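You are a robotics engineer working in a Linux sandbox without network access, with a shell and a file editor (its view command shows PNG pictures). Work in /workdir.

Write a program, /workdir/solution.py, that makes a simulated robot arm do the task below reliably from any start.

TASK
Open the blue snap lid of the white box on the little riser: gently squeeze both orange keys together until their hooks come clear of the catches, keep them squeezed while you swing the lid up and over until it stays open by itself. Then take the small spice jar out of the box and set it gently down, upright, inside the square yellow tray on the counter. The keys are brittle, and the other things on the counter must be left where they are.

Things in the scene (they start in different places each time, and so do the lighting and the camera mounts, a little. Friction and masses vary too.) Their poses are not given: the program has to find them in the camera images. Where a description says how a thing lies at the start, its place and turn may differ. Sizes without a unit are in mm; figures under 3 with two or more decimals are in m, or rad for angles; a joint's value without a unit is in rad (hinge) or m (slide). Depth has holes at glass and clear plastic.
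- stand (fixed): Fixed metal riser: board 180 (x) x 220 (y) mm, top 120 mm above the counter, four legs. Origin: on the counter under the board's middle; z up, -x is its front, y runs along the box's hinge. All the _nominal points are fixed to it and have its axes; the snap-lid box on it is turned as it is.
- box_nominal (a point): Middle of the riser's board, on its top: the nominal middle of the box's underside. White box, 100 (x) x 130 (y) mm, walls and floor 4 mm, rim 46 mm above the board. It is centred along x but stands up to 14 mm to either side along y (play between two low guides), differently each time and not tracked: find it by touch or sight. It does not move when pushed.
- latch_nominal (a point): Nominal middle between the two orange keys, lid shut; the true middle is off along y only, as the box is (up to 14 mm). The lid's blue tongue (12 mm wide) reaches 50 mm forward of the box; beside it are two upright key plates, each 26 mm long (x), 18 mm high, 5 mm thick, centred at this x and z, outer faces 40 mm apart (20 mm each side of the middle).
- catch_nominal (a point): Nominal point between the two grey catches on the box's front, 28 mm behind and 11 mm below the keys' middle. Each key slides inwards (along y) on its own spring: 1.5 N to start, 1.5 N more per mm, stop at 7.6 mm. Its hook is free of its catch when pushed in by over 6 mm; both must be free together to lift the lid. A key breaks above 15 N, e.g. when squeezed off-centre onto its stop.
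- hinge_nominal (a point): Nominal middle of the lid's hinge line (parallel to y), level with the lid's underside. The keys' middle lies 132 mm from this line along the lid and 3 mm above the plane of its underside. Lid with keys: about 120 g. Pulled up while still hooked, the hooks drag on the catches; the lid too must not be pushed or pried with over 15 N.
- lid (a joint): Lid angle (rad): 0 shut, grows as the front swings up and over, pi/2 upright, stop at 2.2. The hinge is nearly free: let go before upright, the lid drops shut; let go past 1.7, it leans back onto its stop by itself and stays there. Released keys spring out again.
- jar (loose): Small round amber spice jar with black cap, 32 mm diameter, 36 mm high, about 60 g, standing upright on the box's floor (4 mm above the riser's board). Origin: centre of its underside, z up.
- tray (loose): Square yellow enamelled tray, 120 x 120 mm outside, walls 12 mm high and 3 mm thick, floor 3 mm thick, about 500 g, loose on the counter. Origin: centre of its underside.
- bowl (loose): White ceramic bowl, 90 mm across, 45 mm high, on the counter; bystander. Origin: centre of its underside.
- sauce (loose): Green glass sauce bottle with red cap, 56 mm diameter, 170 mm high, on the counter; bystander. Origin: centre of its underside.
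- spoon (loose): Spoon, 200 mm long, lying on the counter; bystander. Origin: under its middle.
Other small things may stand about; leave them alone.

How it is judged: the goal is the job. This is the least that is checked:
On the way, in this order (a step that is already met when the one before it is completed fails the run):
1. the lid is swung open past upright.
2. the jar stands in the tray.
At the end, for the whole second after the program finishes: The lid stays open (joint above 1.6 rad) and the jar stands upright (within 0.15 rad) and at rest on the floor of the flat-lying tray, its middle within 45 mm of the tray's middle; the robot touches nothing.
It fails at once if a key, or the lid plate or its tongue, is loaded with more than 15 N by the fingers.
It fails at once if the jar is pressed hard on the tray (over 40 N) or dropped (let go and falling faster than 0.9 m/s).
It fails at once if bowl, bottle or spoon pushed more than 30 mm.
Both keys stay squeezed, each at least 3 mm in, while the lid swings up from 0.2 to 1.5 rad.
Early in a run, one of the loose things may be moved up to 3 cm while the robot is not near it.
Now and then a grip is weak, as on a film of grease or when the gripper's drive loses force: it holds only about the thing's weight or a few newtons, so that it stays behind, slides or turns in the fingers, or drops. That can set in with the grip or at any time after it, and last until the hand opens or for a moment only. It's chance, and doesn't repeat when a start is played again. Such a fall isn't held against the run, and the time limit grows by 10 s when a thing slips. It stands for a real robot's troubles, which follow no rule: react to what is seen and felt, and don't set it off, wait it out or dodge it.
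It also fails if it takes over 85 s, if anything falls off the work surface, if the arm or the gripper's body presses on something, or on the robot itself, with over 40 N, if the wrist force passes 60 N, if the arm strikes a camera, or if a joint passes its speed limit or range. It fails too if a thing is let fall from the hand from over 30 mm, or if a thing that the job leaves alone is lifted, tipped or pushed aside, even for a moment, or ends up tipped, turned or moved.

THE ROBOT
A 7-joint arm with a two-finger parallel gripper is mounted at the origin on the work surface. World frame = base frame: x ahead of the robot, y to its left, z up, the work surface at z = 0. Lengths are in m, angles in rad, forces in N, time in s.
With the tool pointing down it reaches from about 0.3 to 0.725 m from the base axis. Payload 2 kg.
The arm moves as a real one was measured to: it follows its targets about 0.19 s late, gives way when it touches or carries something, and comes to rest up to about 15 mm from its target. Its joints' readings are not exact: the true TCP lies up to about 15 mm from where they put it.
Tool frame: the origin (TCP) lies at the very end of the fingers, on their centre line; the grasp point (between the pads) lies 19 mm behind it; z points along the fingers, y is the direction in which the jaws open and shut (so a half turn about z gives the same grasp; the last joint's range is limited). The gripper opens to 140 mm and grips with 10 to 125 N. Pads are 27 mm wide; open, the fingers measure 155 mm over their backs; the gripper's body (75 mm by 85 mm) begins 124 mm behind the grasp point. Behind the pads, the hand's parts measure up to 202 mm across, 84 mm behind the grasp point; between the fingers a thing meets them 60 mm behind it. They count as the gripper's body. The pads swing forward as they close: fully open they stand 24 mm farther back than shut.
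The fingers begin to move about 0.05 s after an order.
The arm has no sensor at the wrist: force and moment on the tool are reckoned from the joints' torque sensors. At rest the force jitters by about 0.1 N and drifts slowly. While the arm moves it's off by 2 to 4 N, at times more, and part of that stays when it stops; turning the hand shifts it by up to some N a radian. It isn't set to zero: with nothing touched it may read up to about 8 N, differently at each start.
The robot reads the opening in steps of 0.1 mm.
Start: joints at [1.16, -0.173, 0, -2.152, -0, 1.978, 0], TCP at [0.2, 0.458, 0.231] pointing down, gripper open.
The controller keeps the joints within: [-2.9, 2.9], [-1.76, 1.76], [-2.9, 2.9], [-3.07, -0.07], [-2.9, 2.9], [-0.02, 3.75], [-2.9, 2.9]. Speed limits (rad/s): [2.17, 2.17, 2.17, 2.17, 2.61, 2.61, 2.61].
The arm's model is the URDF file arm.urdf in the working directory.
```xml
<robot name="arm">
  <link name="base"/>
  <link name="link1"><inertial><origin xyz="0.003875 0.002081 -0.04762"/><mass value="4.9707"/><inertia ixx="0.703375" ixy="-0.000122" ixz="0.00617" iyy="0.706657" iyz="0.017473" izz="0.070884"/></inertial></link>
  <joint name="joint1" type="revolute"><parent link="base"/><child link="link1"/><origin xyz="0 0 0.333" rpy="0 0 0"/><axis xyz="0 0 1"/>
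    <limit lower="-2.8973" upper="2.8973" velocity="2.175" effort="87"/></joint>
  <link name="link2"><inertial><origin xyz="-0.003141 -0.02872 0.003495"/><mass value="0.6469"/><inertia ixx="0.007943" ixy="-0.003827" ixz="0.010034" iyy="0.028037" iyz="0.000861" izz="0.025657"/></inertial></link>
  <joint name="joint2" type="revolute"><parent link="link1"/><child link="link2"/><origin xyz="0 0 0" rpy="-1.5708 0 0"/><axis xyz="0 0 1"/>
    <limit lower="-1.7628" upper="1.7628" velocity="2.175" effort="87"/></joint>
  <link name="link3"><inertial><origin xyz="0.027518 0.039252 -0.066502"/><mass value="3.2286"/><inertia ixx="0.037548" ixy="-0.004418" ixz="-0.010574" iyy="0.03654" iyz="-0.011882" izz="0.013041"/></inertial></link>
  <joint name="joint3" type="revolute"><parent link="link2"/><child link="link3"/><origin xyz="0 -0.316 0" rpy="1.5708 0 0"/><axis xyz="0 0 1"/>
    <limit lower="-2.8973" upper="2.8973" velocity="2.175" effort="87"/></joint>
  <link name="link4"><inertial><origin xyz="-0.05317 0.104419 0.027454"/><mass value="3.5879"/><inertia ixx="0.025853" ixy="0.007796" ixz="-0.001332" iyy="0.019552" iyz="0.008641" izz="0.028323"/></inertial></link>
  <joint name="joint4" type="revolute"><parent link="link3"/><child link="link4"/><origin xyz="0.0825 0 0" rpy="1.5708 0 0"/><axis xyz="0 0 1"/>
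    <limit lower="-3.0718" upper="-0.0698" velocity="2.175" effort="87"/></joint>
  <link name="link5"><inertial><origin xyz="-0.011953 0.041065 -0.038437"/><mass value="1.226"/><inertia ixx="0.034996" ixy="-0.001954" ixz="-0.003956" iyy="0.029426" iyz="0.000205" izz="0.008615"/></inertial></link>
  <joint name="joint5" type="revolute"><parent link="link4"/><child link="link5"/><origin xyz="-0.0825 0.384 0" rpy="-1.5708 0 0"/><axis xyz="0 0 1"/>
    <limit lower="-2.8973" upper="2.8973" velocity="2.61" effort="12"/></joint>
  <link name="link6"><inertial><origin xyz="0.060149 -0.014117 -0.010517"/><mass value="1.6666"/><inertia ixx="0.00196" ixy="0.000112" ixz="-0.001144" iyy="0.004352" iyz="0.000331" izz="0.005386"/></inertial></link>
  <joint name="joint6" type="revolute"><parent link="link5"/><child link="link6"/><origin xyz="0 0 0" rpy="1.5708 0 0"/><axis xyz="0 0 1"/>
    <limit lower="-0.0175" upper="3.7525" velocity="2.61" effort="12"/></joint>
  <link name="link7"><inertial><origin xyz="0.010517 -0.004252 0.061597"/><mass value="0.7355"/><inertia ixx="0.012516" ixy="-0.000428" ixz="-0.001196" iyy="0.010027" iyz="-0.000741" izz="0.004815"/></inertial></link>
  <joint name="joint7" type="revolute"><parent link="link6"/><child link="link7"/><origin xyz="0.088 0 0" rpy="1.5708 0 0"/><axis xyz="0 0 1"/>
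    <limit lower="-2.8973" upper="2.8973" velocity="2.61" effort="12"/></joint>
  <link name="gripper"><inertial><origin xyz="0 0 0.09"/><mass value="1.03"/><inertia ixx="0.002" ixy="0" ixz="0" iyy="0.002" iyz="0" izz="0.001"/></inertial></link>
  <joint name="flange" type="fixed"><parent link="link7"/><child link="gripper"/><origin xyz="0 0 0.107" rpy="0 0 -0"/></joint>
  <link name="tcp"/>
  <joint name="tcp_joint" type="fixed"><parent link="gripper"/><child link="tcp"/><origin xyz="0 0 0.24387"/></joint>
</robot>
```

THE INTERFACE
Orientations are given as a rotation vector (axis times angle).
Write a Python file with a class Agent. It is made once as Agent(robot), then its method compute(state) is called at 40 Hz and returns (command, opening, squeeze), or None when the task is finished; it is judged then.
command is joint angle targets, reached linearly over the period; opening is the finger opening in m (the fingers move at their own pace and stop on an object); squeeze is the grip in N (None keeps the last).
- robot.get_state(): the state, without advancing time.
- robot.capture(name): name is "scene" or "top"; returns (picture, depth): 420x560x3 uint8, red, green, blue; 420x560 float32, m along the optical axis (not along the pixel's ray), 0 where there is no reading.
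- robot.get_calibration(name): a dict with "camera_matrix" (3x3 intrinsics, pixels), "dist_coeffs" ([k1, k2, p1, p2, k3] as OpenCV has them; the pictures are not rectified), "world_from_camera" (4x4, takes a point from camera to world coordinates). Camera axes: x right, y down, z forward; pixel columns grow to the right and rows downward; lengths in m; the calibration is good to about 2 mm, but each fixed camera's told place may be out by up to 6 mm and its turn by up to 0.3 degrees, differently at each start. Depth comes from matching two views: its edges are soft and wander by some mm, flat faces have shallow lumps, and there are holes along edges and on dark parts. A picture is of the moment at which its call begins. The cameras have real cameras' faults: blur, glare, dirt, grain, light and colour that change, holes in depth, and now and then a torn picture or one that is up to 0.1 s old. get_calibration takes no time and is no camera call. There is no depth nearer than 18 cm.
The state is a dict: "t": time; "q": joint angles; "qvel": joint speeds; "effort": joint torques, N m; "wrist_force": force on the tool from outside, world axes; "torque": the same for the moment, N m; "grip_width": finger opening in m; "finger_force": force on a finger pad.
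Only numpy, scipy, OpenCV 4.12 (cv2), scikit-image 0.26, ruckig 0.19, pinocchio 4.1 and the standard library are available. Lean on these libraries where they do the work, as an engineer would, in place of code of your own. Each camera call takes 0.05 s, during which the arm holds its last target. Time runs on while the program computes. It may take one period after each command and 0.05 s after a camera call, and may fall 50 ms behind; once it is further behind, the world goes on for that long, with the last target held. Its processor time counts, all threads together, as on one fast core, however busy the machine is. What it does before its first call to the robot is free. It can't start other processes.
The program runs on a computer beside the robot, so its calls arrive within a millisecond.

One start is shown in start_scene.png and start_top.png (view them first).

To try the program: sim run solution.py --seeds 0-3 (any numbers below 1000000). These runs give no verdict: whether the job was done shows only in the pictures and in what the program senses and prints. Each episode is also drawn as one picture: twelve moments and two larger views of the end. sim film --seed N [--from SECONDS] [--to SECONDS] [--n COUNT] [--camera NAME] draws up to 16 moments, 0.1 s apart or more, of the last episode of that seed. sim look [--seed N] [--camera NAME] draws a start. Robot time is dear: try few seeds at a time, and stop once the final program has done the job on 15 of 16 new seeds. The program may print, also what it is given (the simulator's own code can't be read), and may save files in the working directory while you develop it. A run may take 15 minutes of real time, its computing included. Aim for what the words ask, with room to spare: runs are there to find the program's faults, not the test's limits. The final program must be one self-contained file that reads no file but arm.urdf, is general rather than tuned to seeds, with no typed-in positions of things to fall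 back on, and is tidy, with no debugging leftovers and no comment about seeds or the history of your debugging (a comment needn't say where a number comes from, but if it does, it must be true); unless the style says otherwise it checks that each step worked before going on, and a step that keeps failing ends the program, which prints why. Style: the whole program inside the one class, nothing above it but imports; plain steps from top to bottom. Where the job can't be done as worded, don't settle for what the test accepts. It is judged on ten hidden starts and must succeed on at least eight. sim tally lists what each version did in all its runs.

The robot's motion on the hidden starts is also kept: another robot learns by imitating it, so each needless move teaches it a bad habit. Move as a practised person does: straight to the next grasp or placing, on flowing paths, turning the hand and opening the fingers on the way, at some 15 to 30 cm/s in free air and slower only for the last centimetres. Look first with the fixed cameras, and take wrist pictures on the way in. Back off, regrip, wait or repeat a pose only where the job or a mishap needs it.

View /workdir/start_scene.png

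View /workdir/start_top.png

```bash
cd /workdir; ls -la; sim --help; sim run --help; sim look --help; sim film --help; nproc; python3 -V; cat arm.urdf | head -5
```

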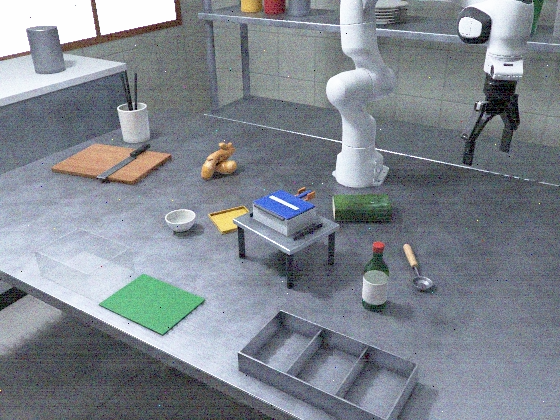

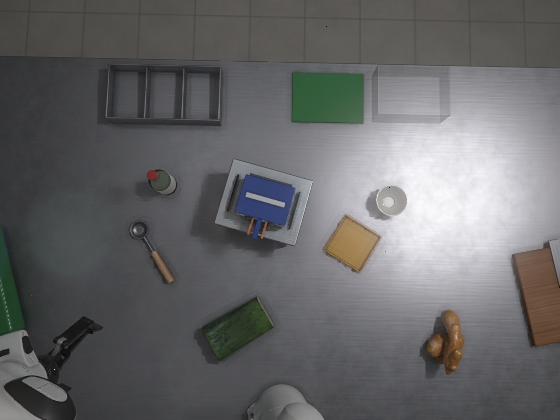

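```text
total 780
drwxr-xr-x  3 agent agent   4096 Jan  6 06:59 .
drwxr-xr-x 23 root  root    4096 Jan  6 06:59 ..
-rw-r--r--  1 agent agent   3564 Jan  1  1970 arm.urdf
drwxr-xr-x  2 agent agent   4096 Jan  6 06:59 pics
-rw-r--r--  1 agent agent 518792 Jan  1  1970 start_scene.png
-rw-r--r--  1 agent agent 260371 Jan  1  1970 start_top.png
usage: sim [-h] {run,look,film,tally} ...

positional arguments:
  {run,look,film,tally}

options:
  -h, --help            show this help message and exit
usage: sim run [-h] [--seeds SEEDS] [--film] program

positional arguments:
  program

options:
  -h, --help     show this help message and exit
  --seeds SEEDS
  --film
usage: sim look [-h] [--seed SEED] [--camera CAMERA]

options:
  -h, --help       show this help message and exit
  --seed SEED
  --camera CAMERA
usage: sim film [-h] [--seed SEED] [--from START] [--to STOP] [--n N]
                [--camera CAMERA]

options:
  -h, --help       show this help message and exit
  --seed SEED
  --from START
  --to STOP
  --n N
  --camera CAMERA
4
Python 3.13.15
<robot name="arm">
  <link name="base"/>
  <link name="link1"><inertial><origin xyz="0.003875 0.002081 -0.04762"/><mass value="4.9707"/><inertia ixx="0.703375" ixy="-0.000122" ixz="0.00617" iyy="0.706657" iyz="0.017473" izz="0.070884"/></inertial></link>
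  <joint name="joint1" type="revolute"><parent link="base"/><child link="link1"/><origin xyz="0 0 0.333" rpy="0 0 0"/><axis xyz="0 0 1"/>
    <limit lower="-2.8973" upper="2.8973" velocity="2.175" effort="87"/></joint>
```

```bash
cd /workdir; mkdir -p dev data; cat > dev/grab.py <<'E'
import numpy as np, pickle, os, glob
class Agent:
    def __init__(s, robot):
        s.r=robot
    def compute(s, st):
        d={'st':st}
        for n in ('top','scene'):
            d[n]=[s.r.capture(n) for _ in range(3)]
            d[n+'_cal']=s.r.get_calibration(n)
        k=len(glob.glob('data/start_*.pkl'))
        fn='data/start_%d_%d.pkl'%(k,os.getpid())
        pickle.dump(d,open(fn,'wb'))
        print(fn,st); print(d['top_cal'],d['scene_cal'])
        return None
E
time sim run dev/grab.py --seeds 0-5; ls data pics; sim tally
```

```text
seed 0: ran (1.6 s)
  peaks (forces smoothed over 0.04 s; joint_speed as a share of its limit): {'wrist_N': 0.05, 'joint_speed': 0.0}
  printed:
    data/start_3_933.pkl {'t': 0.0, 'q': array([ 1.15999874e+00, -1.73553209e-01, -1.89986268e-04, -2.15133877e+00,
           -2.96392571e-07,  1.97845583e+00,  2.32126594e-06]), 'qvel': array([-0.00076078, -0.00021896, -0.00025884,  0.00079775,  0.00082174,
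            0.00113842,  0.00014224]), 'effort': array([  0.55241874, -27.33986346,   0.34536473,  24.57242092,
             0.9266474 ,   2.07421251,  -0.14166825]), 'wrist_force': array([ 1.86391466,  2.32157515, -3.80820645]), 'torque': array([ 0.2852885 , -0.46940372, -0.14743238]), 'finger_force': 0.0, 'grip_width': 0.139986}
    {'camera_matrix': array([[445.4625,   0.    , 277.575 ],
           [  0.    , 445.4625, 215.7125],
           [  0.    ,   0.    ,   1.    ]]), 'dist_coeffs': array([-0.0003,  0.    ,  0.    ,  0.    ,  0.    ]), 'world_from_camera': array([[ 1.10639733e-02, -9.94332674e-01,  1.05736099e-01,
             4.10785387e-01],
           [-9.99938709e-01, -1.09587091e-02,  1.57649689e-03,
             2.07838388e-02],
           [-4.08831220e-04, -1.05747060e-01, -9.94392977e-01,
             1.26964160e+00],
           [ 0.00000000e+00,  0.00000000e+00,  0.00000000e+00,
             1.00000000e+00]])} {'camera_matrix': array([[539.58333333,   0.        , 279.5       ],
           [  0.        , 539.58333333, 209.5       ],
           [  0.        ,   0.        ,   1.        ]]), 'dist_coeffs': array([0., 0., 0., 0., 0.]), 'world_from_camera': array([[-0.52965805,  0.40580568, -0.74483831,  1.60881057],
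           [ 0.84817278,  0.26175588, -0.46052882,  0.68986211],
           [ 0.0080806 , -0.87567437, -0.48283444,  0.81576458],
           [ 0.        ,  0.        ,  0.        ,  1.        ]])}
seed 1: ran (1.6 s)
  peaks (forces smoothed over 0.04 s; joint_speed as a share of its limit): {'wrist_N': 0.05, 'joint_speed': 0.0}
  printed:
    data/start_2_934.pkl {'t': 0.0, 'q': array([ 1.16000031e+00, -1.73551770e-01, -1.92176659e-04, -2.15134033e+00,
            1.47292689e-07,  1.97845999e+00, -7.83210063e-07]), 'qvel': array([-6.49570503e-04,  6.34638733e-05,  1.19207739e-03,  1.45565089e-03,
            9.17196190e-04,  5.61170760e-04,  3.60118458e-04]), 'effort': array([  0.80878238, -25.72556455,   0.66422383,  24.9109953 ,
             0.66998765,   3.05059695,  -0.16757412]), 'wrist_force': array([-2.62552146e-03, -3.11220757e+00, -1.00625297e+00]), 'torque': array([-0.146331  ,  0.0503949 , -0.16934968]), 'finger_force': 0.0, 'grip_width': 0.139986}
    {'camera_matrix': array([[445.4625,   0.    , 277.575 ],
           [  0.    , 445.4625, 215.7125],
           [  0.    ,   0.    ,   1.    ]]), 'dist_coeffs': array([-0.0003,  0.    ,  0.    ,  0.    ,  0.    ]), 'world_from_camera': array([[ 0.0142692 , -0.99389886,  0.1093684 ,  0.41014494],
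           [-0.99957041, -0.01697937, -0.02388907,  0.04145981],
           [ 0.02560032, -0.10898054, -0.99371418,  1.25152931],
           [ 0.        ,  0.        ,  0.        ,  1.        ]])} {'camera_matrix': array([[539.58333333,   0.        , 279.5       ],
           [  0.        , 539.58333333, 209.5       ],
           [  0.        ,   0.        ,   1.        ]]), 'dist_coeffs': array([0., 0., 0., 0., 0.]), 'world_from_camera': array([[-0.54523365,  0.42422319, -0.72301795,  1.59296142],
           [ 0.83807841,  0.25674783, -0.48135758,  0.71061018],
           [-0.01856975, -0.86839809, -0.49551985,  0.81620263],
           [ 0.        ,  0.        ,  0.        ,  1.        ]])}
seed 2: ran (1.6 s)
  peaks (forces smoothed over 0.04 s; joint_speed as a share of its limit): {'wrist_N': 0.05, 'joint_speed': 0.0}
  printed:
    data/start_1_935.pkl {'t': 0.0, 'q': array([ 1.16000243e+00, -1.73551716e-01, -1.91166490e-04, -2.15133891e+00,
           -1.56152118e-06,  1.97846125e+00,  2.63524586e-07]), 'qvel': array([0.00047378, 0.00036689, 0.00082673, 0.00024333, 0.00082332,
           0.00017313, 0.00012504]), 'effort': array([  0.07219102, -27.11418243,  -0.05125399,  25.44337264,
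             0.38818523,   2.80671358,  -0.03923486]), 'wrist_force': array([-0.1506327 , -0.44682158, -3.50734313]), 'torque': array([ 0.15309127,  0.23039325, -0.03709106]), 'finger_force': 0.0, 'grip_width': 0.139986}
    {'camera_matrix': array([[445.4625,   0.    , 277.575 ],
           [  0.    , 445.4625, 215.7125],
           [  0.    ,   0.    ,   1.    ]]), 'dist_coeffs': array([-0.0003,  0.    ,  0.    ,  0.    ,  0.    ]), 'world_from_camera': array([[ 2.36125677e-03, -9.94715506e-01,  1.02642519e-01,
             4.07963884e-01],
           [-9.99524504e-01,  8.07977486e-04,  3.08238902e-02,
             1.28011387e-02],
           [-3.07439344e-02, -1.02666496e-01, -9.94240615e-01,
             1.25277543e+00],
           [ 0.00000000e+00,  0.00000000e+00,  0.00000000e+00,
             1.00000000e+00]])} {'camera_matrix': array([[539.58333333,   0.        , 279.5       ],
           [  0.        , 539.58333333, 209.5       ],
           [  0.        ,   0.        ,   1.        ]]), 'dist_coeffs': array([0., 0., 0., 0., 0.]), 'world_from_camera': array([[-0.55272286,  0.38989683, -0.736531  ,  1.58133167],
           [ 0.83318209,  0.27706184, -0.47858577,  0.71610014],
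           [ 0.01746556, -0.87818973, -0.47799347,  0.81029059],
           [ 0.        ,  0.        ,  0.        ,  1.        ]])}
seed 3: ran (1.6 s)
  peaks (forces smoothed over 0.04 s; joint_speed as a share of its limit): {'wrist_N': 0.05, 'joint_speed': 0.0}
  printed:
    data/start_0_937.pkl {'t': 0.0, 'q': array([ 1.16000090e+00, -1.73551999e-01, -1.92735231e-04, -2.15133909e+00,
            2.26120159e-06,  1.97845916e+00,  7.58790684e-07]), 'qvel': array([ 7.68118049e-05,  5.16980361e-04,  2.20906817e-04,  4.20399971e-04,
            4.54875381e-04, -4.78803715e-04,  2.58664121e-05]), 'effort': array([ 5.61807046e-01, -2.48607899e+01,  3.91949830e-01,  2.28075667e+01,
            7.71437426e-01,  2.14907864e+00, -2.48486278e-02]), 'wrist_force': array([1.36911323, 0.59141882, 1.29378253]), 'torque': array([ 0.07807816, -0.12162397, -0.03253764]), 'finger_force': 0.0, 'grip_width': 0.139986}
    {'camera_matrix': array([[445.4625,   0.    , 277.575 ],
           [  0.    , 445.4625, 215.7125],
           [  0.    ,   0.    ,   1.    ]]), 'dist_coeffs': array([-0.0003,  0.    ,  0.    ,  0.    ,  0.    ]), 'world_from_camera': array([[ 0.01399872, -0.99779483,  0.06488071,  0.43736722],
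           [-0.99987399, -0.013483  ,  0.00837975,  0.00798938],
           [-0.00748649, -0.06498984, -0.99785784,  1.28471695],
           [ 0.        ,  0.        ,  0.        ,  1.        ]])} {'camera_matrix': array([[539.58333333,   0.        , 279.5       ],
           [  0.        , 539.58333333, 209.5       ],
           [  0.        ,   0.        ,   1.        ]]), 'dist_coeffs': array([0., 0., 0., 0., 0.]), 'world_from_camera': array([[-0.5534098 ,  0.39063333, -0.73562436,  1.59851029],
           [ 0.83289619,  0.25462404, -0.49137616,  0.71667616],
           [-0.00464026, -0.88463111, -0.46626845,  0.8098862 ],
           [ 0.        ,  0.        ,  0.        ,  1.        ]])}
seed 4: ran (1.6 s)
  peaks (forces smoothed over 0.04 s; joint_speed as a share of its limit): {'wrist_N': 0.05, 'joint_speed': 0.0}
  printed:
    data/start_4_2125.pkl {'t': 0.0, 'q': array([ 1.16000068e+00, -1.73551704e-01, -1.91610011e-04, -2.15133783e+00,
            4.74926588e-07,  1.97845905e+00, -2.64957743e-06]), 'qvel': array([-2.20168535e-04, -2.41716524e-04,  2.18516834e-05,  9.77109376e-04,
            7.46545462e-04, -1.68420479e-04,  2.38946316e-05]), 'effort': array([ -1.42714507, -25.91752515,  -1.56669803,  24.95391236,
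            -0.16685275,   3.16956436,  -0.25516883]), 'wrist_force': array([-4.08437159, -0.88462048, -0.92333397]), 'torque': array([-0.07325795,  0.62112165, -0.24362549]), 'finger_force': 0.0, 'grip_width': 0.139986}
    {'camera_matrix': array([[445.4625,   0.    , 277.575 ],
           [  0.    , 445.4625, 215.7125],
           [  0.    ,   0.    ,   1.    ]]), 'dist_coeffs': array([-0.0003,  0.    ,  0.    ,  0.    ,  0.    ]), 'world_from_camera': array([[-2.82334291e-02, -9.94190513e-01,  1.03865764e-01,
             4.25589507e-01],
           [-9.99598639e-01,  2.83228674e-02, -6.13976586e-04,
             1.35403521e-02],
           [-2.33136656e-03, -1.03841411e-01, -9.94591135e-01,
             1.27461800e+00],
           [ 0.00000000e+00,  0.00000000e+00,  0.00000000e+00,
             1.00000000e+00]])} {'camera_matrix': array([[539.58333333,   0.        , 279.5       ],
           [  0.        , 539.58333333, 209.5       ],
           [  0.        ,   0.        ,   1.        ]]), 'dist_coeffs': array([0., 0., 0., 0., 0.]), 'world_from_camera': array([[-0.53786757,  0.37151698, -0.75675202,  1.62350415],
           [ 0.84282202,  0.25688297, -0.47292936,  0.70586509],
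           [ 0.01869542, -0.89218063, -0.45129171,  0.80586287],
           [ 0.        ,  0.        ,  0.        ,  1.        ]])}
seed 5: ran (1.6 s)
  peaks (forces smoothed over 0.04 s; joint_speed as a share of its limit): {'wrist_N': 0.05, 'joint_speed': 0.0}
  printed:
    data/start_5_2127.pkl {'t': 0.0, 'q': array([ 1.16000102e+00, -1.73553369e-01, -1.92018410e-04, -2.15134149e+00,
            7.73293821e-07,  1.97845708e+00, -3.12528793e-06]), 'qvel': array([-0.0003733 , -0.00057813,  0.00060224,  0.0007859 ,  0.00079009,
           -0.00097523, -0.00041703]), 'effort': array([ 8.78907790e-03, -2.61167537e+01, -2.08008097e-01,  2.51098350e+01,
            1.30706924e+00,  3.42576256e+00,  5.29256248e-01]), 'wrist_force': array([ 0.00674306, -2.53979403, -0.68625997]), 'torque': array([-0.74106886, -0.1420108 ,  0.52512884]), 'finger_force': 0.0, 'grip_width': 0.139986}
    {'camera_matrix': array([[445.4625,   0.    , 277.575 ],
           [  0.    , 445.4625, 215.7125],
           [  0.    ,   0.    ,   1.    ]]), 'dist_coeffs': array([-0.0003,  0.    ,  0.    ,  0.    ,  0.    ]), 'world_from_camera': array([[-0.00688429, -0.99538351,  0.09573023,  0.41402498],
           [-0.99995974,  0.00630151, -0.00638875,  0.02122525],
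           [ 0.00575601, -0.09577036, -0.99538681,  1.2826751 ],
           [ 0.        ,  0.        ,  0.        ,  1.        ]])} {'camera_matrix': array([[539.58333333,   0.        , 279.5       ],
           [  0.        , 539.58333333, 209.5       ],
           [  0.        ,   0.        ,   1.        ]]), 'dist_coeffs': array([0., 0., 0., 0., 0.]), 'world_from_camera': array([[-5.46533623e-01,  3.88060091e-01, -7.42098622e-01,
             1.62099396e+00],
           [ 8.37437069e-01,  2.53673411e-01, -4.84096019e-01,
             7.09480345e-01],
           [ 3.92343306e-04, -8.86035646e-01, -4.63616954e-01,
             8.11919084e-01],
           [ 0.00000000e+00,  0.00000000e+00,  0.00000000e+00,
             1.00000000e+00]])}
6 run
data:
start_0_937.pkl
start_1_935.pkl
start_2_934.pkl
start_3_933.pkl
start_4_2125.pkl
start_5_2127.pkl

pics:
version 1, dev/grab.py: 6 runs, on seeds 0-5; peak wrist force 0 N, highest fall 0 mm, largest shift of a thing to be left alone 0 mm
The program as it stands hasn't run.

real	0m9.316s
user	0m0.017s
sys	0m0.009s
```

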